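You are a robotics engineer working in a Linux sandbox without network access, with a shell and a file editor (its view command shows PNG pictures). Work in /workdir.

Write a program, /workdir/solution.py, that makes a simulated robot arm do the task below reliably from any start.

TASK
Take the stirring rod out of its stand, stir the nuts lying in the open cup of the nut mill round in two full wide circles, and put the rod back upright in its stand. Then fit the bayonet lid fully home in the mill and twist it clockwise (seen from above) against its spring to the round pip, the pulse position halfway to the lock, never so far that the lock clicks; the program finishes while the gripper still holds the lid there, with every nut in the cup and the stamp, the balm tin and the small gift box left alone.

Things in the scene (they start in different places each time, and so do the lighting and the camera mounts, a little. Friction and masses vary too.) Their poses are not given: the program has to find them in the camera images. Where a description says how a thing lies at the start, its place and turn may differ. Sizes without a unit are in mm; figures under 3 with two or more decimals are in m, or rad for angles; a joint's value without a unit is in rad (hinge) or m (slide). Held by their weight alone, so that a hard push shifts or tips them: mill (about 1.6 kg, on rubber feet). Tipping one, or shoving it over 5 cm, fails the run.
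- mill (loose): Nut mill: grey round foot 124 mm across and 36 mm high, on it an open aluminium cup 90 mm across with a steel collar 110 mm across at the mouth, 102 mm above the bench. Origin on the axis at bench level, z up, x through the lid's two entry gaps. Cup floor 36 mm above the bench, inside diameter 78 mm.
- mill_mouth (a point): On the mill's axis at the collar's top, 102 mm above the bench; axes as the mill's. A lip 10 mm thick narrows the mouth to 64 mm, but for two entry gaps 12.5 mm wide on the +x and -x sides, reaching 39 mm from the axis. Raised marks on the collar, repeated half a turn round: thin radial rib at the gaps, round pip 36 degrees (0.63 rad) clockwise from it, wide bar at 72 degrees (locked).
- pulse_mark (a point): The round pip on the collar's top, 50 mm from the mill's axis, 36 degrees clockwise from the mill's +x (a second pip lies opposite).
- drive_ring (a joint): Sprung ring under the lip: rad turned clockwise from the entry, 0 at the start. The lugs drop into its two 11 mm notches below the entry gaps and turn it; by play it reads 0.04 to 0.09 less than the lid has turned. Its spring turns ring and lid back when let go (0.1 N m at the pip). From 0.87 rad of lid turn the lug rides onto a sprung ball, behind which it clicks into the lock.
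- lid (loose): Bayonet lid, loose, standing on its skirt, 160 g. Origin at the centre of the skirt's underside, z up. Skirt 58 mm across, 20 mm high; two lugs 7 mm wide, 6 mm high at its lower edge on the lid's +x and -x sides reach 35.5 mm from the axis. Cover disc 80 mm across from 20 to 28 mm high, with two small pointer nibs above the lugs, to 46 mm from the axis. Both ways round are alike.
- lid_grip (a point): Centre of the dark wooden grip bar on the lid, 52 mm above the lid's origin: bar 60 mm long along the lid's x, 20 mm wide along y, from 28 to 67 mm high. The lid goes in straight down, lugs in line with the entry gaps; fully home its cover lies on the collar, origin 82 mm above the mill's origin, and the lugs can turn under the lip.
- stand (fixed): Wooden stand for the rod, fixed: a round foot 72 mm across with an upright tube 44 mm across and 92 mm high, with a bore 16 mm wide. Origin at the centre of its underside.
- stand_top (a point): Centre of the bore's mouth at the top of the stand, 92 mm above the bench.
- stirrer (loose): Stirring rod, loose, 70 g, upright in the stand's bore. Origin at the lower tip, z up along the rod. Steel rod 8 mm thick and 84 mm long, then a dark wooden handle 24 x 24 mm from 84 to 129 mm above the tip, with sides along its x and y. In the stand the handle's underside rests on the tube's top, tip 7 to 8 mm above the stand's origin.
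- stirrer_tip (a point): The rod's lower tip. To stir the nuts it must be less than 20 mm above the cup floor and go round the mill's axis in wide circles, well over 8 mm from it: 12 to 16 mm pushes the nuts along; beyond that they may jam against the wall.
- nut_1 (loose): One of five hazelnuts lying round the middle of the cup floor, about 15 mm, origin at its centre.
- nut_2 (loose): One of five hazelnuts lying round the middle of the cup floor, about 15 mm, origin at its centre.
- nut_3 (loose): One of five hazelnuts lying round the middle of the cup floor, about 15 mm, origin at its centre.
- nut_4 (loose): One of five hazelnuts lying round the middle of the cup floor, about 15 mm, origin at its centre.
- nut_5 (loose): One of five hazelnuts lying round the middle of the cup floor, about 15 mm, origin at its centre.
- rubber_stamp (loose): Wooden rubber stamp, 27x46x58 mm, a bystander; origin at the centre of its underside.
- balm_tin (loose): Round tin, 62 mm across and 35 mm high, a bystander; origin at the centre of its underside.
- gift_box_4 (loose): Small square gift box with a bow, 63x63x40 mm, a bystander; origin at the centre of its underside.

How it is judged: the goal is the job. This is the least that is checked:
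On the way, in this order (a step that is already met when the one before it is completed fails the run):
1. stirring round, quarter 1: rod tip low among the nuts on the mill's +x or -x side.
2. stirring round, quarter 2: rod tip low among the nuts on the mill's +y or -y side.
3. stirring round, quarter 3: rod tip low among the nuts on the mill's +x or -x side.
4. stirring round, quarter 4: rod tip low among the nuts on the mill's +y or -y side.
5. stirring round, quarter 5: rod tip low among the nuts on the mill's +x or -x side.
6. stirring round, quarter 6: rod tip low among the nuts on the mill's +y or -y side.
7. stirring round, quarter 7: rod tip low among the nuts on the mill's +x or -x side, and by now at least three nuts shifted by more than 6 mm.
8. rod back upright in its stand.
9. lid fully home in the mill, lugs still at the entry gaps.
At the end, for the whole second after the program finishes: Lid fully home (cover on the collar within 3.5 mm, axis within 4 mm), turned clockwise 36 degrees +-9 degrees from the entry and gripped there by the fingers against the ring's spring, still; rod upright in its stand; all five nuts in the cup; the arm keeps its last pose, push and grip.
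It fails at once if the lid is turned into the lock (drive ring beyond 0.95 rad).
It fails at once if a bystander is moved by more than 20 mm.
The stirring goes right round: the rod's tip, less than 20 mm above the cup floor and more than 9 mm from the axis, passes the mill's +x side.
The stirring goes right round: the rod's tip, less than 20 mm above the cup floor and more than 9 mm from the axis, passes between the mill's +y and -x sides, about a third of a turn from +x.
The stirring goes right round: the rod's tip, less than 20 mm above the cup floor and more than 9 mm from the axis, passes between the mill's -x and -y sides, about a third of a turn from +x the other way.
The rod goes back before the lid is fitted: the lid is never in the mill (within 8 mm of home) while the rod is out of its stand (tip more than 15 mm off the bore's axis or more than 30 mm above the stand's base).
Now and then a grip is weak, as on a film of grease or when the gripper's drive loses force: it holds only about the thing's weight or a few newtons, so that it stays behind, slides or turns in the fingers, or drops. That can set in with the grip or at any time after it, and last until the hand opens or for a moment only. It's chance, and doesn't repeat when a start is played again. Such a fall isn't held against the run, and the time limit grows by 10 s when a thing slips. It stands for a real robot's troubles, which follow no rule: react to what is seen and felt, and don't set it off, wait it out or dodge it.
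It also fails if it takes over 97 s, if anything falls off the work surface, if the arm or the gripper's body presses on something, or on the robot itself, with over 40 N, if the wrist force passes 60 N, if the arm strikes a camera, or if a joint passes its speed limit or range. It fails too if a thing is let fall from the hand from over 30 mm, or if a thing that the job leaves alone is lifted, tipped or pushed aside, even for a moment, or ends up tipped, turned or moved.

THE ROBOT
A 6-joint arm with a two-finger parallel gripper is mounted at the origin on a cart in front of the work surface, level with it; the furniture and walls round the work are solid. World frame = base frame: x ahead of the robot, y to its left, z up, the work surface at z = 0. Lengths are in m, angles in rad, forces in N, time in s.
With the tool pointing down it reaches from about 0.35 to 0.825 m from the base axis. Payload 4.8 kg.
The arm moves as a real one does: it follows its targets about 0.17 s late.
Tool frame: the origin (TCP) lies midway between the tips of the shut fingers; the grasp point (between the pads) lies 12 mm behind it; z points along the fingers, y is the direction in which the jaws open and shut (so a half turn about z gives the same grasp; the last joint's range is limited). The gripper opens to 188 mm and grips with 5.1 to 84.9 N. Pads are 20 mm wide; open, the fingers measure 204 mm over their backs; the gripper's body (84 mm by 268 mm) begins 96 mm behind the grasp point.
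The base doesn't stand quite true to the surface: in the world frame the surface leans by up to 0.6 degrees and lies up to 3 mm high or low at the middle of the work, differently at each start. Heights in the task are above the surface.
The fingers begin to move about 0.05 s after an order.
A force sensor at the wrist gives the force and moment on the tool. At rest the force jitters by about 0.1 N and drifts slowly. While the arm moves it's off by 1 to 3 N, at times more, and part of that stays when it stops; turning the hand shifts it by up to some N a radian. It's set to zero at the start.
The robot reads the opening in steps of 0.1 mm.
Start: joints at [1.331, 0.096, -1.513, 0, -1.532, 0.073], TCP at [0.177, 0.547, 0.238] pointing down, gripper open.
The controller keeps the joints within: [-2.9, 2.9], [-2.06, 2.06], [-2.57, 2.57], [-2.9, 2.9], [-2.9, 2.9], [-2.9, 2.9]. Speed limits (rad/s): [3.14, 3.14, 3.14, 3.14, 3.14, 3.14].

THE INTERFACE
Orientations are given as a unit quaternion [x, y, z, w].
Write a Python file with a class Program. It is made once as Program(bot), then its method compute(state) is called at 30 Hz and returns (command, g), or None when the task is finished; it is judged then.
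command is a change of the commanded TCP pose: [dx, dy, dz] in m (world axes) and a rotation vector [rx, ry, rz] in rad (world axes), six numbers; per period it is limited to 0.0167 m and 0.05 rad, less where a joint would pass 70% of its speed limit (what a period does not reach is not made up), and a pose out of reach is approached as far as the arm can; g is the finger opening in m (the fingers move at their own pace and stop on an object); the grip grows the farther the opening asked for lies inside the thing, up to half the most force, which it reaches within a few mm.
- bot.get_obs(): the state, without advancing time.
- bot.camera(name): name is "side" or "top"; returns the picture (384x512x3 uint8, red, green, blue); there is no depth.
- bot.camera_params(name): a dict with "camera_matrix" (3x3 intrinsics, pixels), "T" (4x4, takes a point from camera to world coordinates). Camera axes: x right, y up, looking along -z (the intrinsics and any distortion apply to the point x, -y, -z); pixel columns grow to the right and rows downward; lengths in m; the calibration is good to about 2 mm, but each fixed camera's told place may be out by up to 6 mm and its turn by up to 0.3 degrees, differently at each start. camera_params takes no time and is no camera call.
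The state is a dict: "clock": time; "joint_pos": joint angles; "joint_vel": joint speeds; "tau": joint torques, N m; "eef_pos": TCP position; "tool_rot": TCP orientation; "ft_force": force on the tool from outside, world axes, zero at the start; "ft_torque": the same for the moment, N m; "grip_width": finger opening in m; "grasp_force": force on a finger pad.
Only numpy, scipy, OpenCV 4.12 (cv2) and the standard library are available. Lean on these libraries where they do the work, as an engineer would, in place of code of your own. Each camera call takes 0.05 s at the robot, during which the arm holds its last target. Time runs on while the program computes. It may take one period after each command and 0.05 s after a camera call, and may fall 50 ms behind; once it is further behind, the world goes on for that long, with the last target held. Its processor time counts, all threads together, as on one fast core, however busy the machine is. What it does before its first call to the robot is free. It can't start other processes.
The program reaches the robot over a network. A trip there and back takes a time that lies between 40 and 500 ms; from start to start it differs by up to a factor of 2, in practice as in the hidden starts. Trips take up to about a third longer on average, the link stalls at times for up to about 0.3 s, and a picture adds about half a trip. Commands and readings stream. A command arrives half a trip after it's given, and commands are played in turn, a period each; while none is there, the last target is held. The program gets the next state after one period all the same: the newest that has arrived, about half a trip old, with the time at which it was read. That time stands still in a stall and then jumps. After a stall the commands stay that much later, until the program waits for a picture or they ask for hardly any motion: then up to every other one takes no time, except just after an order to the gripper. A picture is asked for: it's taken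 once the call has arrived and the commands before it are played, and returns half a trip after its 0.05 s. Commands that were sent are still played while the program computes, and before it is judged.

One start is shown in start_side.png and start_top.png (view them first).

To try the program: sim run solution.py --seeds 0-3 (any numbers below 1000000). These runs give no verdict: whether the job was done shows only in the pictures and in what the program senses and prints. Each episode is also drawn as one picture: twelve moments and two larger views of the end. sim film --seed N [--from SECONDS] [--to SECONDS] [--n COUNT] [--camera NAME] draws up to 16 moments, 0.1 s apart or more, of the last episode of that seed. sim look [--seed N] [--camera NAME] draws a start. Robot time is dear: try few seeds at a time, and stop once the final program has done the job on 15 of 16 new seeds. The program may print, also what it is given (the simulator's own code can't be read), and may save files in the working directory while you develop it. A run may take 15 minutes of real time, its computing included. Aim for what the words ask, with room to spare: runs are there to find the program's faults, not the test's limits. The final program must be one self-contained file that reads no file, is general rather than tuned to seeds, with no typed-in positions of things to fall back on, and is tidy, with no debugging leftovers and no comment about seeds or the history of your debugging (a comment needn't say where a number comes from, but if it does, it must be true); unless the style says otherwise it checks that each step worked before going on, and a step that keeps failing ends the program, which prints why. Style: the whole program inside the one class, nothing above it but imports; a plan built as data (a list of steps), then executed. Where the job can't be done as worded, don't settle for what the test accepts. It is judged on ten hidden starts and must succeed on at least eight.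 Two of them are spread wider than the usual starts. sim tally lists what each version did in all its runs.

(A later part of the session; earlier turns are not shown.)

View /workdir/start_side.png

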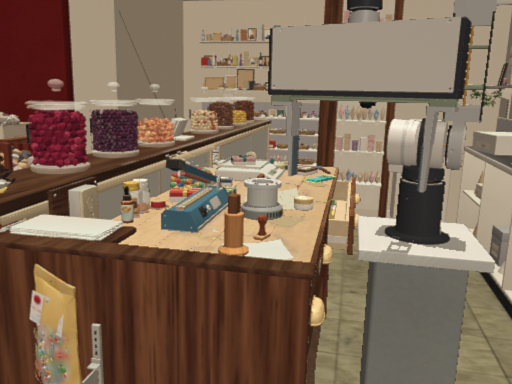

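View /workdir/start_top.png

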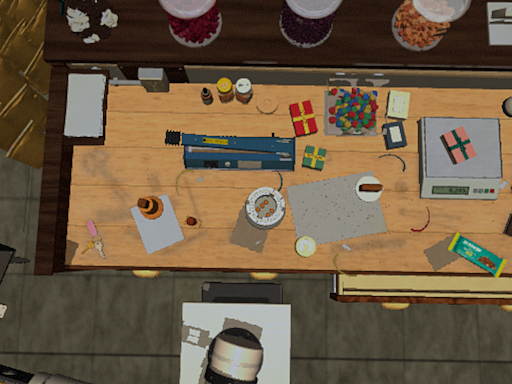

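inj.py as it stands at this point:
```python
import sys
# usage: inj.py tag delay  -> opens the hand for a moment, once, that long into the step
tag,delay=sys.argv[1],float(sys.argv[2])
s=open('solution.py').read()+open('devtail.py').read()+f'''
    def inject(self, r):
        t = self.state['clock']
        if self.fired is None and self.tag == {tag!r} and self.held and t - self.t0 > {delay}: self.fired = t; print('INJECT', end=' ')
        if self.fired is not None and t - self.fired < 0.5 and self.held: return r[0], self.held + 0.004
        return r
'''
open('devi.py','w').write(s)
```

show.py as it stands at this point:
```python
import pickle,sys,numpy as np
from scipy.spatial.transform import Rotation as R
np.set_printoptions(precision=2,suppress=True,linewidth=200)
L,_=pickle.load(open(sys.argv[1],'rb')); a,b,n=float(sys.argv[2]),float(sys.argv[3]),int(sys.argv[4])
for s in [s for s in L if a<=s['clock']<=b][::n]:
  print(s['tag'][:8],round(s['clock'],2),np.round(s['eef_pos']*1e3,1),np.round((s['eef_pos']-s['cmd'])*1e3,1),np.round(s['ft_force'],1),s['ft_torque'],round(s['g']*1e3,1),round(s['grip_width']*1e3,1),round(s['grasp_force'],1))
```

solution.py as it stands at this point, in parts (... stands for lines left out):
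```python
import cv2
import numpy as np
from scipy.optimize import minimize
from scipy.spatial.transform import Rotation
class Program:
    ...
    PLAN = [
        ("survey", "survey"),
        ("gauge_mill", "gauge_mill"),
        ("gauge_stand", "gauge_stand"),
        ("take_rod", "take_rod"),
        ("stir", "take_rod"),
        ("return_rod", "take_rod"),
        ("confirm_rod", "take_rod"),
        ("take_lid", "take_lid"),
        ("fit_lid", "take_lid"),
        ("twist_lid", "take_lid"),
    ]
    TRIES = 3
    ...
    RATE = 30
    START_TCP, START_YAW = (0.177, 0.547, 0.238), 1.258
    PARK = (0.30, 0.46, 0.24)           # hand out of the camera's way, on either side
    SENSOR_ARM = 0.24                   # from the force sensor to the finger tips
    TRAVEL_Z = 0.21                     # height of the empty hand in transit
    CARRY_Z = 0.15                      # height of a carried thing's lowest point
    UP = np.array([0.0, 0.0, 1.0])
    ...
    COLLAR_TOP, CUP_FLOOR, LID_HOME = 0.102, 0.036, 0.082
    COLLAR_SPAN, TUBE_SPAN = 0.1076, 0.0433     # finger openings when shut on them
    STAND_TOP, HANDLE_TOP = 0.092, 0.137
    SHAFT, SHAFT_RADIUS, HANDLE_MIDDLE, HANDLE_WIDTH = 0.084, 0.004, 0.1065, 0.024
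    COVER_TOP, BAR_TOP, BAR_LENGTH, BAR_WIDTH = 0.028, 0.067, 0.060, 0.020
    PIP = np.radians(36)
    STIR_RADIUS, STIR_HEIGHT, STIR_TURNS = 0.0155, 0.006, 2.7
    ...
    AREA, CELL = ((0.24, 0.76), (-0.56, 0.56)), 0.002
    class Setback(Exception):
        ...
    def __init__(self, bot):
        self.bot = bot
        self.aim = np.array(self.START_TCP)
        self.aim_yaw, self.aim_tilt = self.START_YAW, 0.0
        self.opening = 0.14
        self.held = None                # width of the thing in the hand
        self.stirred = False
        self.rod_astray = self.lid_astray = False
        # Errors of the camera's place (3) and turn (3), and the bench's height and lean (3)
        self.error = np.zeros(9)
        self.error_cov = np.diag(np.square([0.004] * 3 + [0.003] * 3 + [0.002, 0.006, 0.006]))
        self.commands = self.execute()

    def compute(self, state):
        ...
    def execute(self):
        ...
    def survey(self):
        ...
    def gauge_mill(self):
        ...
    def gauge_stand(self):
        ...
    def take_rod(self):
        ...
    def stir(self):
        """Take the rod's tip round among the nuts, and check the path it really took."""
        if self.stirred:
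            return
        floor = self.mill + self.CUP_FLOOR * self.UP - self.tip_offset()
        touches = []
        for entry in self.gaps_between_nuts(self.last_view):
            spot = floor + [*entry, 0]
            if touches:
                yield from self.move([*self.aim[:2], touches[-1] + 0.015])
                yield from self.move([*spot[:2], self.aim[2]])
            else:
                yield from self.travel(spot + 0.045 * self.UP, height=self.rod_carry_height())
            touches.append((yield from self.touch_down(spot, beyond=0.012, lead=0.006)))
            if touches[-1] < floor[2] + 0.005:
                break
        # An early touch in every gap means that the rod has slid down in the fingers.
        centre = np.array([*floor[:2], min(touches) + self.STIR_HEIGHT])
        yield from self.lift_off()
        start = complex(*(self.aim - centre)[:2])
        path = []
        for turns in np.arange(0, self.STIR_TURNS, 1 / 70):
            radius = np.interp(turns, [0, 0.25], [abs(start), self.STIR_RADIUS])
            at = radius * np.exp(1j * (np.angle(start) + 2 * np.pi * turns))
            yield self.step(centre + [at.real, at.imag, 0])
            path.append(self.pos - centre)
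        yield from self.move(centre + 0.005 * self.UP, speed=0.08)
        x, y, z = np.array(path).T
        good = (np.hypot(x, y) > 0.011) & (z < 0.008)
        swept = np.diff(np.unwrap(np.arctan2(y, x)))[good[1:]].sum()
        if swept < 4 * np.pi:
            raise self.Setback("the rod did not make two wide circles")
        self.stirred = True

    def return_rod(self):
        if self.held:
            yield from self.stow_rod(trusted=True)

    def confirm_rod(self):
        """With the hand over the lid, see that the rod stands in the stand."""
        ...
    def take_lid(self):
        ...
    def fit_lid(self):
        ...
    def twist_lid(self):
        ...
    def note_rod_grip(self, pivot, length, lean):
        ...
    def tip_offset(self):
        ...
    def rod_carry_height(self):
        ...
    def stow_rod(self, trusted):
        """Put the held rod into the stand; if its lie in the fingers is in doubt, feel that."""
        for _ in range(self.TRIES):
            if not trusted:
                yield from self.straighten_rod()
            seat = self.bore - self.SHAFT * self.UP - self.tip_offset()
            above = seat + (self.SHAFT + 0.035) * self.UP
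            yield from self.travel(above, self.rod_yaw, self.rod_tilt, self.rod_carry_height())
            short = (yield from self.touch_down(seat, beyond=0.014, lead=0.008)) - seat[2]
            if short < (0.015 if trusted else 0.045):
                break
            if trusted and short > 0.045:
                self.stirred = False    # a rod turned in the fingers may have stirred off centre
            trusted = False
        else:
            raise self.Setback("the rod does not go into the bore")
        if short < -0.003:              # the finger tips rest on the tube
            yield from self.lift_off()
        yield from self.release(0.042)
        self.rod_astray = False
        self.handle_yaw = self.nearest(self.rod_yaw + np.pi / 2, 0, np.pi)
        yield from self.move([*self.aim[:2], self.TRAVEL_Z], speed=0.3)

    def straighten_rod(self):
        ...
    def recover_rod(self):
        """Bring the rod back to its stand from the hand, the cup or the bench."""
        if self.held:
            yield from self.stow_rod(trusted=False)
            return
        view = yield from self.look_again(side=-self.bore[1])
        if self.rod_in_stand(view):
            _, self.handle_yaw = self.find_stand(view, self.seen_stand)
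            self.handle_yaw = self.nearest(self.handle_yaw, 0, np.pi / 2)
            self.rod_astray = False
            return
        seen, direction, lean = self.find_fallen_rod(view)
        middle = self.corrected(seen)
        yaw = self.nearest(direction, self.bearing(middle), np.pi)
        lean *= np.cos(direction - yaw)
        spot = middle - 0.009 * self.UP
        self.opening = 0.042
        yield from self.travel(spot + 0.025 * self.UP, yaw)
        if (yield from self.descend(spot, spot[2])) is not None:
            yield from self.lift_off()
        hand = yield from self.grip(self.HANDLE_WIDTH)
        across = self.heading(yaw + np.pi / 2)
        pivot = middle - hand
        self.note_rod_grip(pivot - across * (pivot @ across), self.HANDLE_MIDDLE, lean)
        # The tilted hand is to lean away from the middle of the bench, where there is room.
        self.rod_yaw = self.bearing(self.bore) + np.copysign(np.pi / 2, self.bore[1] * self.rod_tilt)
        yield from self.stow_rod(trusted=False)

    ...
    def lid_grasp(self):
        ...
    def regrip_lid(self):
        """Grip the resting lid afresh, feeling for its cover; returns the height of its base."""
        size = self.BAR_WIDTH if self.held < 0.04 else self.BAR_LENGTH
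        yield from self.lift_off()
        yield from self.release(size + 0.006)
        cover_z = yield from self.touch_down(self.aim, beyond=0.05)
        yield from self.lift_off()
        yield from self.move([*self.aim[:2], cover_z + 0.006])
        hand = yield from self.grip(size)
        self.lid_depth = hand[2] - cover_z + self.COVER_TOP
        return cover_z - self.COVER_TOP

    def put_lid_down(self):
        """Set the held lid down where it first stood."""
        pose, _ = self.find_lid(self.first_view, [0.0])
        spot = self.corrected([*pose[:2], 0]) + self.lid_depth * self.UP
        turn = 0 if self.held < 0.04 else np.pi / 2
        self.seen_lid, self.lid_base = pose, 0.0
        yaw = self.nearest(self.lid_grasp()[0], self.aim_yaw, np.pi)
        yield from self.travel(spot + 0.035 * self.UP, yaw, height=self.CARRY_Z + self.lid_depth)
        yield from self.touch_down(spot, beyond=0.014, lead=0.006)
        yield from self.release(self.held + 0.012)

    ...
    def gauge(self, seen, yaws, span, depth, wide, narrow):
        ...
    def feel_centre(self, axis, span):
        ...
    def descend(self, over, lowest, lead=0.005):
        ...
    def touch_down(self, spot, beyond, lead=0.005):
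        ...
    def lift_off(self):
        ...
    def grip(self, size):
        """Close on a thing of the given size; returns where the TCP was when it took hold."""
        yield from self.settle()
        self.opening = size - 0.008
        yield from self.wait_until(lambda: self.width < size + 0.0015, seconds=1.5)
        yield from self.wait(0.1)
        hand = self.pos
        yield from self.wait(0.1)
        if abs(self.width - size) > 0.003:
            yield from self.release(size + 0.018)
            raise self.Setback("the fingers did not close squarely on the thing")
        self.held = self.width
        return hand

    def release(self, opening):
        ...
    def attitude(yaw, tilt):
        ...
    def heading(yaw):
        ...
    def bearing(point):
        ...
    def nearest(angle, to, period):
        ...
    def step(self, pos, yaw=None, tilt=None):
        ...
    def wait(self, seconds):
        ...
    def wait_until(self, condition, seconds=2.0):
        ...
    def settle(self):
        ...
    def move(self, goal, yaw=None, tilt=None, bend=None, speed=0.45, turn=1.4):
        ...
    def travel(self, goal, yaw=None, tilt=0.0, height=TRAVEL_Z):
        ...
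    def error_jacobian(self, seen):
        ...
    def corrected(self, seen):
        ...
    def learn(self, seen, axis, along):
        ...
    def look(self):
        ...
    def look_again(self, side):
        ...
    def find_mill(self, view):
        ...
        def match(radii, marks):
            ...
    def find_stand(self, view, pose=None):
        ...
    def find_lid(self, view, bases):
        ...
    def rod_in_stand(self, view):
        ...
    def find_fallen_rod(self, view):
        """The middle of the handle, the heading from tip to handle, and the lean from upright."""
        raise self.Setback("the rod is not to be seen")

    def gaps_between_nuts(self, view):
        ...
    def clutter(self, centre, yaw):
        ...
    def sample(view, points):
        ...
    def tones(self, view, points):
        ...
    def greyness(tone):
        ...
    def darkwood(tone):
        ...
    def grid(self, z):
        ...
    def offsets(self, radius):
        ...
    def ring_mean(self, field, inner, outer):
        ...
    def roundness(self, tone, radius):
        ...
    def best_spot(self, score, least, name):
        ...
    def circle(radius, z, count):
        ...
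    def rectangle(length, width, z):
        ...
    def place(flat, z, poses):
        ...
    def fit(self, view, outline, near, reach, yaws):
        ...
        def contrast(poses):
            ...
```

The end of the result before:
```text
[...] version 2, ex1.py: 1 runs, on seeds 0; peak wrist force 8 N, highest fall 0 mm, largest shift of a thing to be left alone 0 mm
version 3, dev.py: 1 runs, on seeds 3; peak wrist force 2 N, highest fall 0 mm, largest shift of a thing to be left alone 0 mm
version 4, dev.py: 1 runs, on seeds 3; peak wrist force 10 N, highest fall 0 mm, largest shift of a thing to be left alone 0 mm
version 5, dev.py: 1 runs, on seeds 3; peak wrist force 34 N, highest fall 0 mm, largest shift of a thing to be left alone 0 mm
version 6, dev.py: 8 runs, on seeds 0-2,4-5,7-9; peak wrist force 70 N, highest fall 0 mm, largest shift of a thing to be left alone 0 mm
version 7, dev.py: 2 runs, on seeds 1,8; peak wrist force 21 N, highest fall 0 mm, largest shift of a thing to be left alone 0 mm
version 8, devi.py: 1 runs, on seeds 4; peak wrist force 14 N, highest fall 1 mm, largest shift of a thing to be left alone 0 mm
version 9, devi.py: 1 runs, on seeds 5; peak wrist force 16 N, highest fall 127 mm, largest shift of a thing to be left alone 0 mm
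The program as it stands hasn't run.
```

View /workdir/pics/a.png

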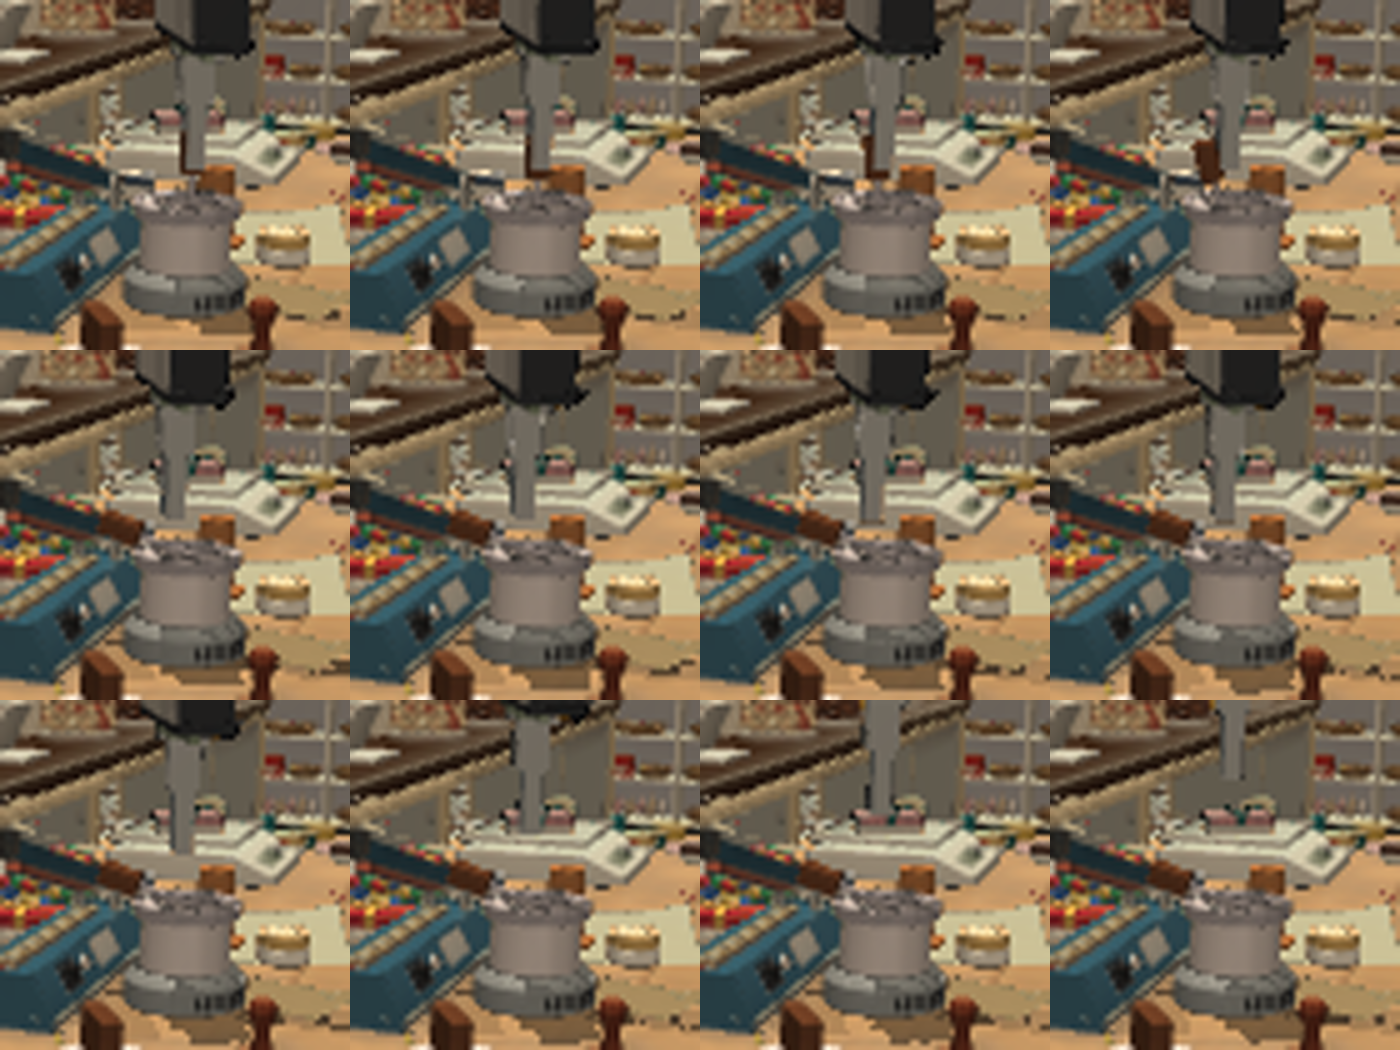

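```bash
cd /workdir; python3 - <<'E'
s=open('solution.py').read()
def rep(a,b):
    global s
    assert s.count(a)==1,a
    s=s.replace(a,b)
rep('''        raise self.Setback("the rod is not to be seen")
''','''        change = np.abs(view[0] - self.first_view[0]).max(axis=-1)
        tone = view[0] - self.bench_tone
        wood = self.darkwood(tone) * (tone[..., 0] - tone[..., 1] > 0.15) * (change > 0.2)
        wood, change = (np.float32(wood), view[1]), (np.minimum(change / 0.25, 1), view[1])
        along, across = np.meshgrid(np.arange(-0.028, 0.029, 0.004), np.arange(-0.016, 0.017, 0.004))
        along, across = along.ravel(), across.ravel()
        inside = (np.abs(along) < 0.022) & (np.abs(across) < 0.010)
        outside = (np.abs(along) > 0.026) | (np.abs(across) > 0.014)
        shaft = np.arange(-self.HANDLE_MIDDLE + 0.004, -0.028, 0.003)
        line = np.arange(-0.008, 0.009, 0.002)
        found = []
        for rest, z in (("bench", 0.014), ("collar", 0.114), ("cup", 0.120)):
            blobs = self.ring_mean(self.sample(wood, self.grid(z)), 0, 0.016)
            x, y = self.best_spot(blobs, 0.35, "rod")
            poses = np.stack(np.meshgrid(x + line, y + line, np.radians(np.arange(0, 360, 4))), axis=-1)
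            poses = poses.reshape(-1, 3)
            # The handle's place from the mill's axis: real along the rod, imaginary across it
            out = (poses[:, :2] - self.seen_mill[:2]) @ [1, 1j] * np.exp(-1j * poses[:, 2])
            lean = np.full(len(poses), np.radians(85))
            if rest == "bench":
                possible = np.minimum(np.abs(out - 0.050), np.abs(out - 0.100)) > 0.055
            elif rest == "collar":
                possible = np.abs(out - 0.030) < 0.050
            else:                       # the tip lies at the far wall
                reach = out.real + np.sqrt(np.maximum(0.035 ** 2 - out.imag ** 2, 0))
                lean = np.arcsin(np.clip(reach / self.HANDLE_MIDDLE, 0.3, 0.95))
                possible = (np.abs(out.imag) < 0.028) & (out.real > 0.012) & (out.real < 0.075)
            sin, cos = np.sin(lean)[:, None], np.cos(lean)[:, None]
            handle = self.sample(wood, self.place(along * (sin + 0.53 * cos) + 1j * across, z, poses))
            steel = self.sample(change, self.place(shaft * sin, z + shaft * cos, poses))
            score = handle[:, inside].mean(axis=1) - handle[:, outside].mean(axis=1) + 0.5 * steel.mean(axis=1)
            best = np.argmax(score * possible)
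            found.append((score[best] * possible[best], [*poses[best, :2], z], poses[best, 2], lean[best]))
        score, middle, direction, lean = max(found)
        if score < 0.6:
            raise self.Setback("the rod does not lie where it can be gripped")
        return middle, direction, lean
''')
rep('''        self.opening = 0.042
        yield from self.travel(spot + 0.025''','''        self.opening = 0.046
        yield from self.travel(spot + 0.025''')
rep('''        # The tilted hand is to lean''','''        if seen[2] > self.COLLAR_TOP:   # draw the tip out from under the lip
            axis = np.sin(lean) * self.heading(yaw) + np.cos(lean) * self.UP
            yield from self.move(self.aim + 0.020 * axis + 0.002 * self.UP, speed=0.06)
        # The tilted hand is to lean''')
rep("        self.held = self.width\n        return hand","        self.held = size\n        return hand")
rep("size = self.BAR_WIDTH if self.held < 0.04 else self.BAR_LENGTH","size = self.held")
rep("        turn = 0 if self.held < 0.04 else np.pi / 2\n","")
rep('''            yield from self.stow_rod(trusted=True)
''','''            yield from self.stow_rod(trusted=True)
        if not self.stirred:
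            raise self.Setback("the rod had turned in the fingers and may have stirred off centre")
''')
rep("self.stirred = False    # a rod turned in the fingers may have stirred off centre","self.stirred = False")
rep('''        x, y, z = np.array(path).T
''','''        yield from self.move([*centre[:2], self.rod_carry_height()], speed=0.3)
        yield from self.wait_until(lambda: self.pos[2] > self.aim[2] - 0.03)
        x, y, z = np.array(path).T
''')
rep("beyond=0.014, lead=0.008)","beyond=0.014, lead=0.010)")
rep("self.SHAFT + 0.035) * self.UP","self.SHAFT + (0.030 if trusted else 0.015)) * self.UP")
open('solution.py','w').write(s)
E
cat > tf.py <<'E'
import pickle,sys,time,numpy as np
src=open('solution.py').read().replace("        score, middle, direction, lean = max(found)","        print([(round(float(f[0]),2),np.round(f[1],3),round(np.degrees(f[2])),round(np.degrees(f[3]))) for f in found])\n        score, middle, direction, lean = max(found)")
exec(src)
for f in sys.argv[1:]:
    L,(pics,info)=pickle.load(open(f,'rb'))
    P=Program(None); vars(P).update(info)
    for v in pics[1:2]:
        t=time.process_time()
        try: print(P.rod_in_stand(v),P.rod_in_stand(pics[0]), P.seen_mill, P.find_fallen_rod(v),time.process_time()-t)
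        except P.Setback as e: print(e)
        try: print(P.find_mill(v))
        except P.Setback as e: print(e)
E
python3 tf.py data/log_1799216053893148784.pkl data/log_1799216097121044583.pkl
```

```text
[(1.09, array([0.548, 0.004, 0.014]), 184, 85), (1.35, array([0.532, 0.002, 0.114]), 4, 85), (1.3, array([0.532, 0.002, 0.12 ]), 4, 72)]
False True [0.46099621 0.00313097 2.62672052] ([np.float64(0.5320000000000003), np.float64(0.002000000000000446), 0.114], np.float64(0.06981317007977318), np.float64(1.4835298641951802)) 0.9544846499999999
[0.46099621 0.00313097 2.62672052]
[(0.91, array([ 0.444, -0.068,  0.014]), 224, 85), (1.01, array([ 0.426, -0.074,  0.114]), 224, 85), (1.21, array([ 0.422, -0.078,  0.12 ]), 228, 27)]
False True [ 0.43590211 -0.0722895   0.51487213] ([np.float64(0.42200000000000015), np.float64(-0.07799999999999963), 0.12], np.float64(3.9793506945470716), np.float64(0.4668732063428832)) 0.8553795019999999
[ 0.43556662 -0.07243441  0.51487213]
```

```bash
cd /workdir; python3 - <<'E'
s=open('solution.py').read()
def rep(a,b):
    global s
    assert s.count(a)==1,a
    s=s.replace(a,b)
rep("line = np.arange(-0.008, 0.009, 0.002)","line = np.arange(-0.006, 0.007, 0.002)")
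rep('''for rest, z in (("bench", 0.014), ("collar", 0.114), ("cup", 0.120)):''','''for rest, z, odds in (("bench", 0.014, 1.0), ("collar", 0.114, 0.9), ("cup", 0.120, 1.05)):''')
rep('''            best = np.argmax(score * possible)
            found.append((score[best] * possible[best],''','''            score *= odds * possible
            best = score.argmax()
            found.append((score[best],''')
open('solution.py','w').write(s)
E
python3 inj.py stir 8; sim run devi.py --seeds 4 ;  python3 inj.py stir 1.05; sim run devi.py --seeds 9
```

```text
seed 4: ran (95.46 s, 0.65 s of it while the program computed)
  peaks (forces smoothed over 0.04 s; joint_speed as a share of its limit): {'wrist_N': 22.24, 'joint_speed': 0.54}
  printed:
    0.0:survey 0.0:gauge_mill data/log_1799216299894612748.pkl [dz 3.8] 11.4:gauge_stand [dz 0.4] 
      dmill [ 5.2255 -1.344 ] 3.8 dstand [ 7.1977 -2.1481] 3.7 at [0.4679 0.0012] [ 0.4886 -0.2365] [0.4663 0.2716 2.1665]
    20.7:take_rod 21.4:stir [dz 0.3] INJECT 30.3 s, stir: the thing slipped out of the fingers
    30.3:take_rod 30.3:recover_rod 39.5:straighten_rod tilt -73.6 [dz 1.6] 59.2:stir [dz 0.4] 72.8:return_rod [dz -6.7] 81.3:confirm_rod 83.1:take_lid w 0.02 85.4:fit_lid [dz 0.2] 91.7:twist_lid 
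      end [0.9722 0.1963 9.0837] [-0.2092  0.0467  0.1349] [ 0.0002 -0.0002 -0.0016]
    Done: the lid is held at the pip.
    WEAK stir 29.675 80.2 453 0.0
    peak return_rod 79.9333 [ 0.4568  0.766  22.9779] qmax [1.3316 0.627  2.0135 1.0734 1.9862 2.333 ]
seed 4 drawn, picture: /workdir/pics/film_33_4.png
1 run
seed 9: ran (89.33 s, 0.57 s of it while the program computed)
  peaks (forces smoothed over 0.04 s; joint_speed as a share of its limit): {'wrist_N': 29.46, 'joint_speed': 0.52}
  printed:
    0.0:survey 0.0:gauge_mill data/log_1799216431030055243.pkl [dz 0.3] 11.2:gauge_stand [dz -1.2] 
      dmill [-7.3398 -1.9135] 0.3 dstand [-7.8211 -0.955 ] -0.9 at [ 0.4379 -0.0163] [0.3651 0.3549] [ 0.5094 -0.2215  1.0591]
    22.1:take_rod 22.8:stir INJECT 24.6 s, stir: the thing slipped out of the fingers
    24.6:take_rod 24.6:recover_rod 33.6:straighten_rod tilt 88.8 [dz -1.7] 53.7:stir [dz 0.2] 67.9:return_rod [dz -0.1] 75.5:confirm_rod 77.6:take_lid w 0.02 79.9:fit_lid [dz 0.3] 85.5:twist_lid 
      end [-0.4743 -0.0112  8.2121] [-0.1841  0.0611  0.1732] [ 0.0026 -0.0005 -0.0014]
    Done: the lid is held at the pip.
    WEAK stir 24.0417 24.5917 18 0.0
    peak return_rod 74.6 [-5.7494 -2.5498 29.9518] qmax [1.4126 0.7699 2.3683 1.1188 2.0156 1.6022]
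seed 9 drawn, picture: /workdir/pics/film_34_9.png
1 run
```

View /workdir/pics/film_34_9.png

```bash
cd /workdir; python3 show.py data/log_1799216299894612748.pkl 36 60 12; echo;  python3 show.py data/log_1799216299894612748.pkl 60 82 9
```

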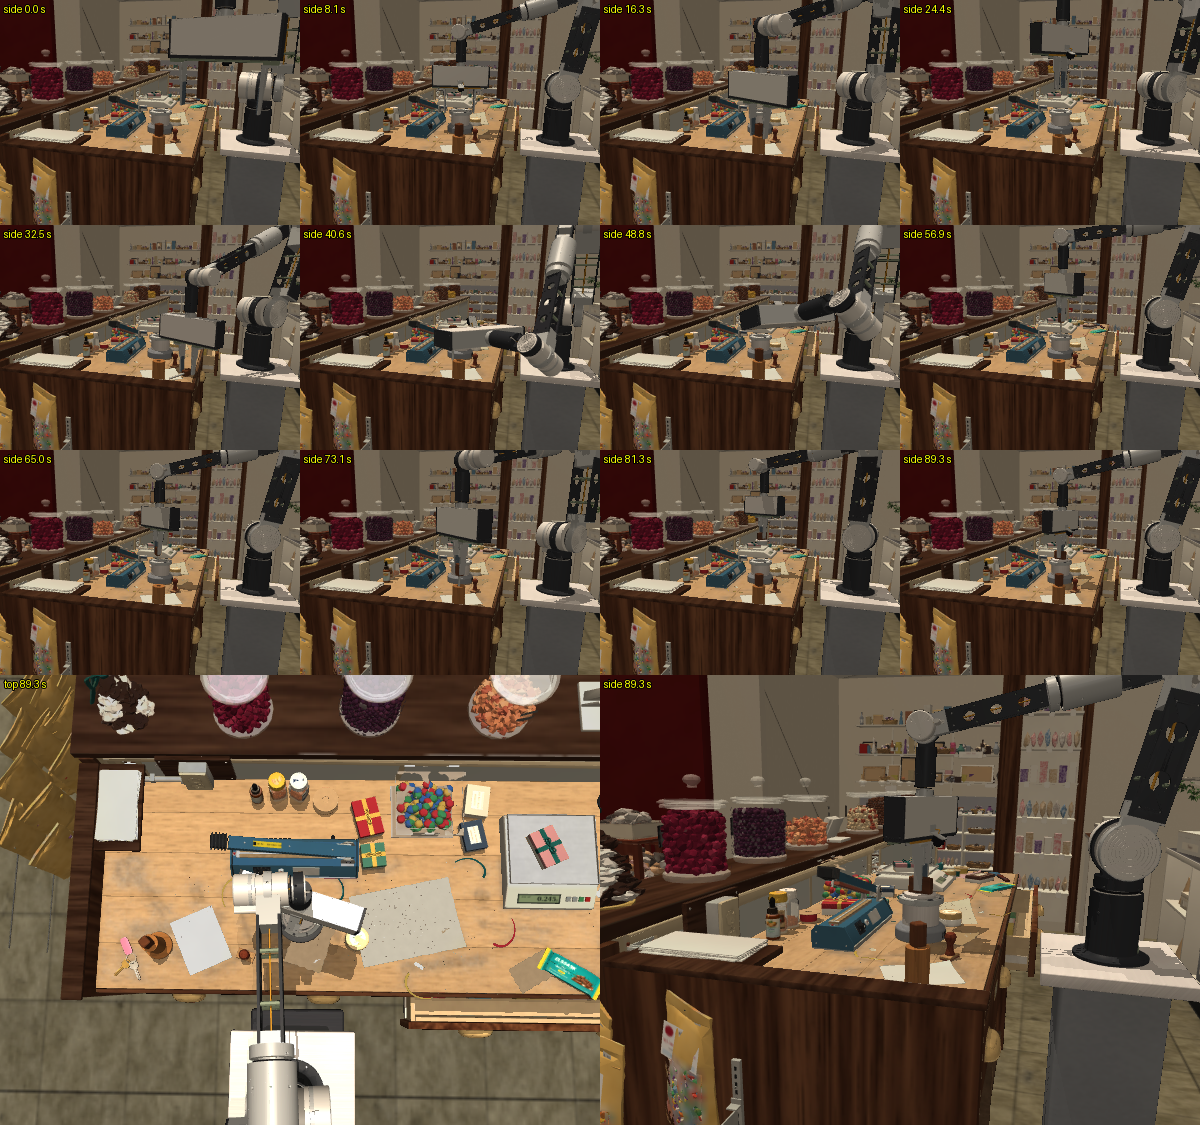

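```text
recover_ 36.0 [534.5  16.9 160.1] [ 0.7  0.4 20.7] [ 0.8 -1.  -0.4] [ 0.   -0.02  0.  ] 46.0 46.0 0.0
recover_ 36.41 [534.1  16.8 139.9] [0.4 0.4 5. ] [0.3 0.5 0.4] [ 0.   -0.02 -0.01] 46.0 46.0 0.0
recover_ 36.8 [533.7  16.7 133.6] [-0.   0.5  5. ] [0.1 0.5 0.2] [ 0.   -0.01  0.01] 46.0 46.0 0.0
recover_ 37.21 [533.7  16.1 127.5] [-0.1 -0.1  5. ] [ 0.4  0.6 -0.3] [-0.   -0.01 -0.01] 46.0 46.0 0.0
recover_ 37.61 [533.7  16.1 123. ] [-0.1 -0.3  5. ] [ 0.1  0.5 -0.2] [-0.   -0.02 -0.01] 46.0 46.0 0.0
recover_ 38.0 [533.7  16.1 118.4] [-0.1 -0.5  5. ] [-0.   0.3 -0.3] [ 0.01 -0.01 -0.01] 46.0 46.0 0.0
recover_ 38.41 [533.6  16.1 113. ] [-0.2 -0.5 -1.4] [ 0.2  0.1 -0.6] [-0.01  0.    0.  ] 46.0 46.0 0.0
recover_ 38.8 [533.   16.  113.2] [-0.8 -0.6 -1.2] [ 0.1  0.3 -0.4] [-0.01 -0.05 -0.  ] 16.0 24.0 41.6
recover_ 39.21 [532.7  16.4 113.2] [-10.2  -2.8  -5.3] [ 0.   0.6 -0.8] [-0.01 -0.04  0.01] 16.0 24.0 41.6
straight 39.61 [545.7  20.1 121. ] [ -6.3  -1.8 -10.6] [ 0.9  1.  -1.3] [ 0.01 -0.03 -0.  ] 16.0 24.0 41.6
straight 40.0 [550.7  21.8 137.7] [ -1.3  -0.1 -76.4] [ 0.   0.4 -2.3] [0.01 0.   0.  ] 16.0 24.0 41.6
straight 40.39 [552.7  22.  219.2] [  1.3   2.5 -33.4] [0.2 0.9 0.6] [ 0.01 -0.02 -0.01] 16.0 24.0 41.6
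straight 40.81 [550.5  18.7 253.9] [23.9 88.4  1.4] [ 0.2  6.  -1.2] [ 0.61 -0.1   0.  ] 16.0 24.0 41.6
straight 41.19 [527.  -77.1 256.2] [ 38.1 128.7   3.6] [ 0.1  0.6 -1. ] [ 0.02 -0.03  0.01] 16.0 24.0 41.6
straight 41.59 [ 486.5 -211.   255.8] [17.2 65.2  3.3] [-1.1  1.1 -1.2] [0.   0.01 0.01] 16.0 24.0 41.6
straight 42.01 [ 468.3 -273.   255.7] [-1.1  3.2  3.1] [-0.2  0.2 -0.1] [-0.01  0.02  0.01] 16.0 24.0 41.6
straight 42.4 [ 470.8 -272.2  253.5] [1.5 4.  1. ] [ 0.3  0.8 -0.7] [-0.18  0.08  0.01] 16.0 24.0 41.6
straight 42.81 [ 469.9 -276.   251.8] [ 0.5  0.3 -0.7] [ 0.5 -0.6 -0.5] [-0.58  0.28  0.01] 16.0 24.0 41.6
straight 43.21 [ 469.3 -276.5  250.3] [-0.  -0.2 -2.2] [-0.9 -0.3 -1.9] [-0.96  0.46  0.01] 16.0 24.0 41.6
straight 43.6 [ 468.3 -278.   249.4] [-1.  -1.8 -3.1] [ 0.5 -0.2 -1.3] [-1.21  0.59  0.01] 16.0 24.0 41.6
straight 44.01 [ 469.  -276.7  251.5] [-0.3 -0.5 32.1] [ 0.7  0.3 -1.1] [-1.27  0.61 -0.01] 16.0 24.0 41.6
straight 44.41 [ 469.7 -277.1  212.2] [ 0.4 -0.9 25.9] [-0.2  0.5 -2. ] [-1.33  0.64  0.02] 16.0 24.0 41.6
straight 44.81 [ 469.  -277.   187.4] [-1.4 -2.9  1.2] [ 0.4  0.3 -1.5] [-1.31  0.63  0.  ] 16.0 24.0 41.6
straight 45.2 [ 470.3 -272.2  183.8] [-3.2 -4.6 -2.5] [-0.3  0.3 -1.7] [-1.36  0.66  0.01] 16.0 24.0 41.6
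straight 45.61 [ 474.1 -265.6  186.2] [-2.5 -4.5 -0. ] [-0.   0.2 -1.2] [-1.3   0.62  0.01] 16.0 24.0 41.6
straight 46.01 [ 477.4 -259.2  186.7] [-2.3 -4.6  0.4] [-0.1 -0.1 -1.4] [-1.29  0.64  0.  ] 16.0 24.0 41.6
straight 46.41 [ 480.6 -252.7  186.7] [-2.3 -4.6  0.5] [-0.1 -0.2 -1.5] [-1.3   0.63  0.  ] 16.0 24.0 41.6
straight 46.8 [ 483.3 -247.2  186.5] [-0.1 -0.1  0.1] [-1.1 -2.8 -0.5] [-1.68  0.84  0.06] 16.0 24.0 41.6
straight 47.21 [ 482.3 -249.9  188.5] [  3.    5.2 -20.3] [ 0.  -0.5 -1.4] [-1.34  0.65 -0.01] 16.0 23.8 42.4
straight 47.6 [ 479.  -254.4  210.1] [ -0.6   0.2 -42.7] [-0.4  0.5 -3.1] [-1.44  0.71  0.04] 16.0 23.8 42.4
straight 48.0 [ 480.  -254.7  252.1] [-12.7 -26.9  -0.2] [ 0.4 -0.6 -2. ] [-1.37  0.66 -0.02] 16.0 23.8 42.4
straight 48.41 [ 493.3 -226.4  251.9] [ 0.5  1.4 37.7] [ 0.5  0.6 -1.5] [-1.33  0.64 -0.02] 16.0 23.8 42.4
straight 48.81 [ 492.5 -228.7  217.9] [-0.3 -0.9  5.6] [ 0.4  0.2 -1.9] [-1.37  0.68  0.01] 16.0 23.8 42.4
straight 49.2 [ 492.5 -228.5  210.5] [-0.5 -1.3 10. ] [ 0.4  0.1 -1. ] [-1.31  0.65  0.01] 16.0 23.8 42.4
straight 49.61 [ 493.  -227.   198.5] [-0.   0.3 10. ] [ 0.8 -0.2 -1.5] [-1.32  0.64 -0.01] 16.0 23.8 42.4
straight 50.01 [ 492.9 -227.3  187.2] [ 0.   0.4 10. ] [-0.  -0.  -1.2] [-1.32  0.63  0.  ] 16.0 23.8 42.4
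straight 50.4 [ 492.9 -227.6  175.9] [ 0.   0.3 10. ] [ 0.1  0.2 -2.3] [-1.32  0.64  0.  ] 16.0 23.8 42.4
straight 50.81 [ 492.7 -227.8  164.2] [-0.   0.1 10. ] [ 0.4 -0.3 -1.5] [-1.33  0.63  0.  ] 16.0 23.8 42.4
straight 51.19 [ 492.7 -228.   153.1] [-0.1 -0.1 10. ] [ 0.9  0.6 -1.6] [-1.31  0.65  0.  ] 16.0 23.8 42.4
straight 51.61 [ 492.8 -227.7  141.2] [-0.   0.2 10. ] [ 0.6  0.1 -1.4] [-1.31  0.63  0.  ] 16.0 23.8 42.4
straight 52.01 [ 492.8 -227.7  129.8] [-0.   0.2 10. ] [ 0.7  0.3 -1.4] [-1.3   0.64  0.  ] 16.0 23.8 42.4
straight 52.4 [ 492.5 -227.6  118.6] [-0.3  0.4 10. ] [ 0.3 -0.1 -1.4] [-1.3   0.63  0.01] 16.0 23.8 42.4
straight 52.81 [ 491.2 -226.3  109.6] [-1.6  1.7 -7.6] [-5.4  0.6 -9.2] [-1.85  1.05  0.5 ] 42.0 34.9 0.0
straight 53.2 [ 492.3 -227.4  116.9] [ -0.6   0.6 -43.4] [ 0.1  0.1 -1. ] [-1.21  0.6   0.02] 42.0 42.0 0.0
straight 53.59 [ 493.1 -227.   171.7] [  0.2   1.  -38.3] [0.7 0.6 0.4] [-1.13  0.55 -0.01] 44.0 42.0 0.0
straight 54.01 [ 493.  -227.1  211.3] [0.1 0.9 1.3] [ 0.5  0.4 -0.1] [-1.09  0.54  0.02] 44.0 44.0 0.0
straight 54.41 [ 493.  -229.3  211.9] [ 0.1 -1.3  1.9] [ 0.3 -0.4 -0.1] [-1.08  0.53 -0.01] 44.0 44.0 0.0
straight 54.81 [ 493.  -228.5  212.1] [ 0.2 -0.5  2.1] [ 0.3 -0.9 -0.3] [-0.88  0.42 -0.01] 44.0 44.0 0.0
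straight 55.21 [ 492.9 -227.8  212.4] [0.  0.2 2.4] [ 0.3 -0.2 -0.8] [-0.5   0.24  0.01] 44.0 44.0 0.0
straight 55.6 [ 494.6 -224.3  212.8] [1.7 3.7 2.8] [0.2 0.4 0.1] [-0.2   0.09 -0.01] 44.0 44.0 0.0
straight 56.01 [ 494.9 -223.6  212.2] [2.3 5.  2.2] [ 0.1  0.4 -0.2] [0.   0.01 0.02] 44.0 44.0 0.0
straight 56.3 [ 493.4 -226.7  211.8] [2.  4.2 1.8] [-0.2  0.3 -0.7] [ 0.   -0.    0.01] 44.0 44.0 0.0
straight 56.81 [ 493.2 -227.   211.7] [3.3 6.8 1.7] [ 0.4 -0.2  0.2] [0.01 0.   0.  ] 44.0 44.0 0.0
straight 57.2 [ 491.8 -229.8  211.6] [3.  6.2 1.6] [-0.2  0.6  0.7] [-0.   -0.01  0.  ] 44.0 44.0 0.0
straight 57.61 [ 490.6 -232.2  211.6] [ 2.   4.2 10.3] [-0.3  0.4 -0.3] [ 0.   -0.02 -0.01] 44.0 44.0 0.0
straight 58.0 [ 489.9 -234.7  204.6] [ 1.3  1.8 78.9] [0.5 0.4 0.8] [ 0.01 -0.01 -0.01] 44.0 44.0 0.0
straight 58.41 [ 488.7 -235.9  132. ] [ 0.1  0.6 30.3] [ 0.4 -0.4 -0.7] [-0.02 -0.01 -0.01] 44.0 44.0 0.0
straight 58.81 [ 488.8 -236.4  103.1] [0.2 0.1 1.4] [0.4 1.1 0.5] [ 0.02 -0.01  0.  ] 16.0 44.0 0.0
stir 59.2 [ 488.7 -236.6  102.5] [ 0.1 -0.1  0.2] [0.2 0.9 1.3] [-0.01  0.02 -0.01] 16.0 23.8 42.4
stir 59.58 [ 485.9 -235.6  105.7] [ -2.6   0.9 -65.5] [ 2.9 -0.4 -3.7] [-0.29 -0.57 -0.01] 16.0 23.8 42.4
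stir 60.0 [ 487.5 -236.5  191.8] [ -1.   -0.1 -48.4] [ 0.5 -0.3 -0.5] [-0.   -0.02 -0.  ] 16.0 23.8 42.4

stir 60.0 [ 487.5 -236.5  191.8] [ -1.   -0.1 -48.4] [ 0.5 -0.3 -0.5] [-0.   -0.02 -0.  ] 16.0 23.8 42.4
stir 60.28 [ 487.9 -236.7  234.7] [ 14.5 -30.8  -6.1] [1.2 0.5 0.4] [-0.03 -0.07 -0.01] 16.0 23.8 42.4
stir 60.61 [ 473.  -203.6  242.7] [  8.3 -89.3   1.9] [-1.6 -0.6 -1.5] [-0.12  0.02 -0.01] 16.0 23.8 42.4
stir 60.89 [ 465.9 -118.9  243.3] [  3.5 -96.8   2.5] [ 1.8 -0.7 -2. ] [-0.01 -0.01  0.  ] 16.0 23.8 42.4
stir 61.2 [464.1 -22.9 243.3] [  1.8 -36.6   3.1] [ 1.   3.7 -0.4] [ 0.26  0.01 -0.  ] 16.0 23.8 42.4
stir 61.5 [461.5  11.9 240. ] [-0.8 -1.8 37.2] [ 0.8 -0.  -0.3] [ 0.02  0.01 -0.01] 16.0 23.8 42.4
stir 61.81 [461.8  13.4 202.8] [-0.5 -0.3 27.2] [ 1.6  0.7 -1.7] [-0.   -0.   -0.01] 16.0 23.8 42.4
stir 62.1 [462.   13.6 177.8] [-0.3 -0.1  5.8] [ 0.6  1.4 -1.2] [ 0.01 -0.01 -0.01] 16.0 23.8 42.4
stir 62.41 [462.2  13.7 172.7] [-0.1 -0.   6. ] [ 0.2  0.4 -1.1] [-0.01  0.01  0.  ] 16.0 23.8 42.4
stir 62.71 [462.3  13.7 167.2] [-0.  0.  6.] [ 0.4  0.7 -0.8] [-0.01 -0.01 -0.01] 16.0 23.8 42.4
stir 62.98 [462.3  13.7 162. ] [-0.1  0.   6. ] [ 0.4 -0.  -0.7] [ 0.01 -0.01  0.  ] 16.0 23.8 42.4
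stir 63.31 [462.3  13.7 156.4] [0. 0. 6.] [ 0.5 -0.1 -0.4] [-0.01 -0.02 -0.01] 16.0 23.8 42.4
stir 63.6 [462.3  13.7 150.8] [-0.  0.  6.] [ 0.1  0.8 -0.4] [ 0.01 -0.02 -0.  ] 16.0 23.8 42.4
stir 63.9 [462.3  13.7 145. ] [-0.   0.1  6. ] [ 0.4  0.5 -0.3] [-0.01 -0.01 -0.01] 16.0 23.8 42.4
stir 64.2 [462.3  13.7 139.3] [-0.   0.1  6. ] [ 0.6  0.3 -1. ] [-0.02 -0.02 -0.01] 16.0 23.8 42.4
stir 64.5 [462.3  13.7 133.6] [-0.  0.  6.] [ 1.1  0.9 -1. ] [ 0.01 -0.01 -0.  ] 16.0 23.8 42.4
stir 64.8 [462.4  13.6 130.5] [ 0.1 -0.  -9.3] [-0.2  1.4 12.7] [ 0.22  0.18 -0.01] 16.0 23.8 42.3
stir 65.1 [460.2  13.7 134.2] [-1.   0.3 -2.8] [-0.3  0.6 -0.7] [-0.02 -0.01 -0.  ] 16.0 23.8 42.4
stir 65.41 [461.7  13.9 139.2] [8.8 7.3 2.2] [ 0.   1.4 -0. ] [ 0.01 -0.03 -0.02] 16.0 23.8 42.4
stir 65.71 [454.5   7.9 138.1] [ 2.2 13.   1.2] [ 0.3  0.9 -0.8] [ 0.    0.01 -0.01] 16.0 23.8 42.4
stir 66.0 [451.4  -4.3 137.7] [-10.2   8.8   0.8] [ 0.8  0.9 -0.8] [-0. -0.  0.] 16.0 23.9 20.7
stir 66.3 [458.8 -12.5 137.1] [-14.9  -0.6   0.2] [ 0.5  1.2 -1.1] [-0.02 -0.02  0.  ] 16.0 23.9 20.7
stir 66.6 [472.5 -12.8 137.3] [ -8.8 -10.4   0.3] [ 0.   0.7 -0.7] [-0.03 -0.02 -0.  ] 16.0 23.9 20.7
stir 66.91 [480.6  -5.6 137.3] [  1.  -15.3   0.4] [ 0.9 -0.4 -1. ] [-0.01 -0.03 -0.01] 16.0 23.9 20.7
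stir 67.21 [481.1   9.4 137.5] [11.4 -7.4  0.6] [ 0.5  0.  -1.1] [-0.   -0.04  0.  ] 16.0 23.9 20.7
stir 67.5 [472.5  17.  137.6] [14.9  2.4  0.7] [ 0.4  1.4 -1.4] [ 0.03  0.   -0.01] 16.0 23.9 20.7
stir 67.79 [459.1  16.  137.6] [ 8.1 11.6  0.6] [ 0.3  1.  -1. ] [ 0.04  0.   -0.01] 16.0 23.9 20.7
stir 68.09 [451.7   7.7 137.5] [-2.1 15.2  0.6] [ 0.2  1.  -1.5] [ 0.02  0.01 -0.01] 16.0 23.9 20.7
stir 68.41 [451.   -7.1 136.7] [-13.3   6.6  -0.2] [ 0.3  0.3 -1.1] [ 0.    0.01 -0.01] 16.0 23.9 20.7
stir 68.7 [462.  -13.4 137.2] [-14.   -3.    0.3] [-0.2  1.2 -0.3] [-0.   -0.02 -0.  ] 16.0 23.9 20.7
stir 69.01 [475.2 -12.4 137.3] [ -6.6 -12.8   0.4] [ 0.6  0.7 -0.7] [-0.01 -0.04 -0.01] 16.0 23.9 20.7
stir 69.3 [481.1  -2.2 137.4] [  3.2 -14.1   0.4] [ 0.5  0.2 -1. ] [-0.03 -0.04 -0.  ] 16.0 23.9 20.7
stir 69.61 [480.9  11.9 137.9] [14.  -5.3  1. ] [ 0.9  0.1 -0.7] [ 0.01 -0.03  0.01] 16.0 23.9 20.7
stir 69.91 [468.8  17.1 137.6] [13.3  4.2  0.7] [ 0.   0.8 -1.2] [ 0.02 -0.02 -0.  ] 16.0 23.9 20.7
stir 70.2 [456.5  15.1 137.6] [ 5.7 13.5  0.6] [ 0.1  0.4 -1.2] [ 0.03 -0.   -0.  ] 16.0 23.9 20.7
stir 70.42 [451.8   8.5 137.5] [-3.9 18.   0.6] [ 0.4  0.5 -1. ] [ 0.02  0.   -0.01] 16.0 23.9 20.7
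stir 70.81 [451.1  -6.8 137.3] [-16.    7.    0.4] [-0.1  0.8 -0.1] [ 0.03 -0.01 -0.01] 16.0 23.9 20.7
stir 71.09 [458.  -12.8 137.1] [-20.   -4.4   0.2] [ 0.5 -0.4 -0.2] [-0.02 -0.02 -0.  ] 16.0 23.9 20.7
stir 71.41 [472.5 -13.1 137.3] [ -8.9 -14.9   0.2] [ 0.3  0.6 -0.3] [-0.04 -0.02 -0.  ] 16.0 23.9 20.7
stir 71.69 [480.3  -5.6 137.4] [14.  -7.3 -4.6] [ 1.   0.8 -0.4] [ 0.01 -0.02 -0.02] 16.0 23.9 20.7
stir 72.01 [476.9   2.3 141.2] [ 10.6   0.6 -36.9] [ 0.3  0.3 -1.1] [ 0.01  0.   -0.01] 16.0 23.9 20.7
stir 72.31 [463.4   1.5 153. ] [ -2.9  -0.2 -79.2] [-0.4  0.3 -2.1] [-0.03  0.   -0.01] 16.0 23.9 20.7
stir 72.61 [465.4   1.7 207.2] [ -0.8   0.  -33.6] [ 0.6  0.9 -0.1] [ 0.02 -0.02 -0.01] 16.0 23.9 20.7
return_r 72.91 [465.9   1.8 238.8] [-0.4  9.4 -2. ] [ 0.7  0.6 -0.7] [-0.   -0.01  0.01] 16.0 23.9 20.7
return_r 73.21 [466.4  -4.6 241. ] [-0.6 73.1  0.2] [ 0.5  1.2 -1. ] [ 0.   -0.04 -0.01] 16.0 23.9 20.7
return_r 73.5 [467.2 -69.1 243.8] [ -4.2 102.6   3. ] [ 0.6  1.1 -2.2] [ 0.05  0.   -0.01] 16.0 23.9 20.7
return_r 73.81 [ 471.2 -162.9  244. ] [-13.   71.1   3.2] [ 0.6  0.3 -0.2] [-0.04  0.01 -0.01] 16.0 23.9 20.7
return_r 74.11 [ 482.5 -229.   243.5] [-6.2  7.6 16.5] [-0.1 -1.9 -0.1] [-0.23  0.05 -0.01] 16.0 23.9 20.7
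return_r 74.41 [ 491.4 -236.8  231.5] [ 2.7 -0.2 15. ] [ 0.4  0.6 -0.8] [-0.01 -0.03 -0.01] 16.0 23.9 20.7
return_r 74.69 [ 489.5 -236.2  218.2] [1.1 0.4 8.9] [ 0.8  1.1 -0.9] [ 0.03 -0.01 -0.01] 16.0 23.9 20.7
return_r 74.8 [ 489.2 -236.4  216.4] [ 1.1  0.4 10. ] [ 0.2  0.6 -0.1] [ 0.   -0.03 -0.  ] 16.0 23.9 20.7
return_r 75.3 [ 488.2 -236.6  207.4] [-0.   0.1 10. ] [ 0.3  0.4 -0.9] [ 0.01 -0.01 -0.01] 16.0 23.9 20.7
return_r 75.61 [ 488.  -236.8  199.8] [-0.4 -0.1 10. ] [ 0.2  0.5 -0.7] [ 0.   -0.02 -0.  ] 16.0 23.9 20.7
return_r 75.91 [ 488.3 -236.9  193.4] [-0.3 -0.3 10. ] [ 0.3  0.4 -0.9] [-0.01 -0.01 -0.01] 16.0 23.9 20.7
return_r 76.21 [ 488.4 -236.9  185.5] [-0.4 -0.5 10. ] [ 0.6  0.6 -1.2] [-0.   -0.01 -0.  ] 16.0 23.9 20.7
return_r 76.48 [ 488.4 -237.   178.4] [-0.4 -0.6 10. ] [-0.2  0.7 -0.7] [ 0.   -0.01 -0.  ] 16.0 23.9 20.7
return_r 76.8 [ 488.5 -237.   170.3] [-0.4 -0.7 10. ] [-0.   1.1 -0.7] [-0.   -0.   -0.02] 16.0 23.9 20.7
return_r 77.11 [ 488.5 -237.   162.4] [-0.5 -0.9  9.9] [ 0.4  0.9 -0.8] [ 0.    0.   -0.02] 16.0 23.9 20.7
return_r 77.4 [ 488.8 -236.3  154.9] [-0.1 -0.2 10. ] [ 0.3  0.4 -0.9] [-0.01 -0.01  0.  ] 16.0 23.9 20.7
return_r 77.71 [ 488.9 -236.1  146.9] [ 0.   0.2 10. ] [ 0.3  0.8 -0.8] [ 0.01  0.   -0.01] 16.0 23.9 20.7
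return_r 78.01 [ 488.9 -236.1  139. ] [ 0.1  0.4 10. ] [ 0.5  0.6 -0.9] [-0.02 -0.01 -0.  ] 16.0 23.9 20.7
return_r 78.3 [ 488.9 -236.1  131.4] [ 0.2  0.5 10. ] [ 0.4  1.3 -0.5] [ 0.01 -0.02 -0.01] 16.0 23.9 20.7
return_r 78.6 [ 488.9 -236.1  123.6] [ 0.3  0.7 10. ] [ 0.2  0.8 -0.9] [-0.01 -0.02 -0.01] 16.0 23.9 20.7
return_r 78.9 [ 488.9 -236.1  115.7] [ 0.4  0.9 10. ] [ 0.8  0.4 -0.8] [ 0.   -0.   -0.01] 16.0 23.9 20.7
return_r 79.19 [ 488.6 -236.6  108.1] [ 0.1  0.5 10. ] [ 0.5  0.8 -0.4] [-0.01  0.   -0.01] 16.0 23.9 20.7
return_r 79.5 [ 488.8 -237.1  101. ] [ 0.3 -0.1 10. ] [0.5 1.  1.9] [ 0.06 -0.02 -0.01] 16.0 23.9 20.7
return_r 79.81 [ 488.6 -237.3   95.7] [ 0.1 -0.4 -9.1] [ 0.6  0.8 15. ] [-0.12  0.07 -0.01] 16.0 23.9 21.8
return_r 80.1 [ 487.6 -236.4   95.9] [-0.9  0.5 -8.9] [-0.7 -0.   2.2] [-0.19  0.09  0.01] 16.0 23.9 19.1
return_r 80.38 [ 487.  -236.3  101.8] [-1.5  0.6  0.1] [-0.1  0.5 -0.4] [-0.02 -0.02 -0.01] 42.0 23.9 20.7
return_r 80.7 [ 488.1 -236.7  102. ] [ -0.4   0.2 -12.9] [ 0.   0.5 -0.1] [-0.01  0.   -0.01] 42.0 41.9 0.0
return_r 81.01 [ 488.5 -236.8  118. ] [ -0.    0.1 -55.3] [ 0.8  0.6 -1.3] [-0.    0.01 -0.  ] 42.0 42.0 0.0
return_r 81.29 [ 489.3 -237.2  171.2] [  0.8  -0.3 -38.8] [ 0.   0.1 -0.2] [ 0.01 -0.01 -0.01] 42.0 42.0 0.0
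confirm_ 81.61 [ 488.4 -236.6  208.4] [  1.8 -41.7  -1.6] [-0.  -1.   0.6] [-0.13  0.02 -0.02] 42.0 42.0 0.0
confirm_ 81.91 [ 488.7 -193.   213.4] [   6.6 -101.4    3.4] [-0.1  0.6 -1.8] [-0.09 -0.02 -0.  ] 42.0 42.0 0.0
```

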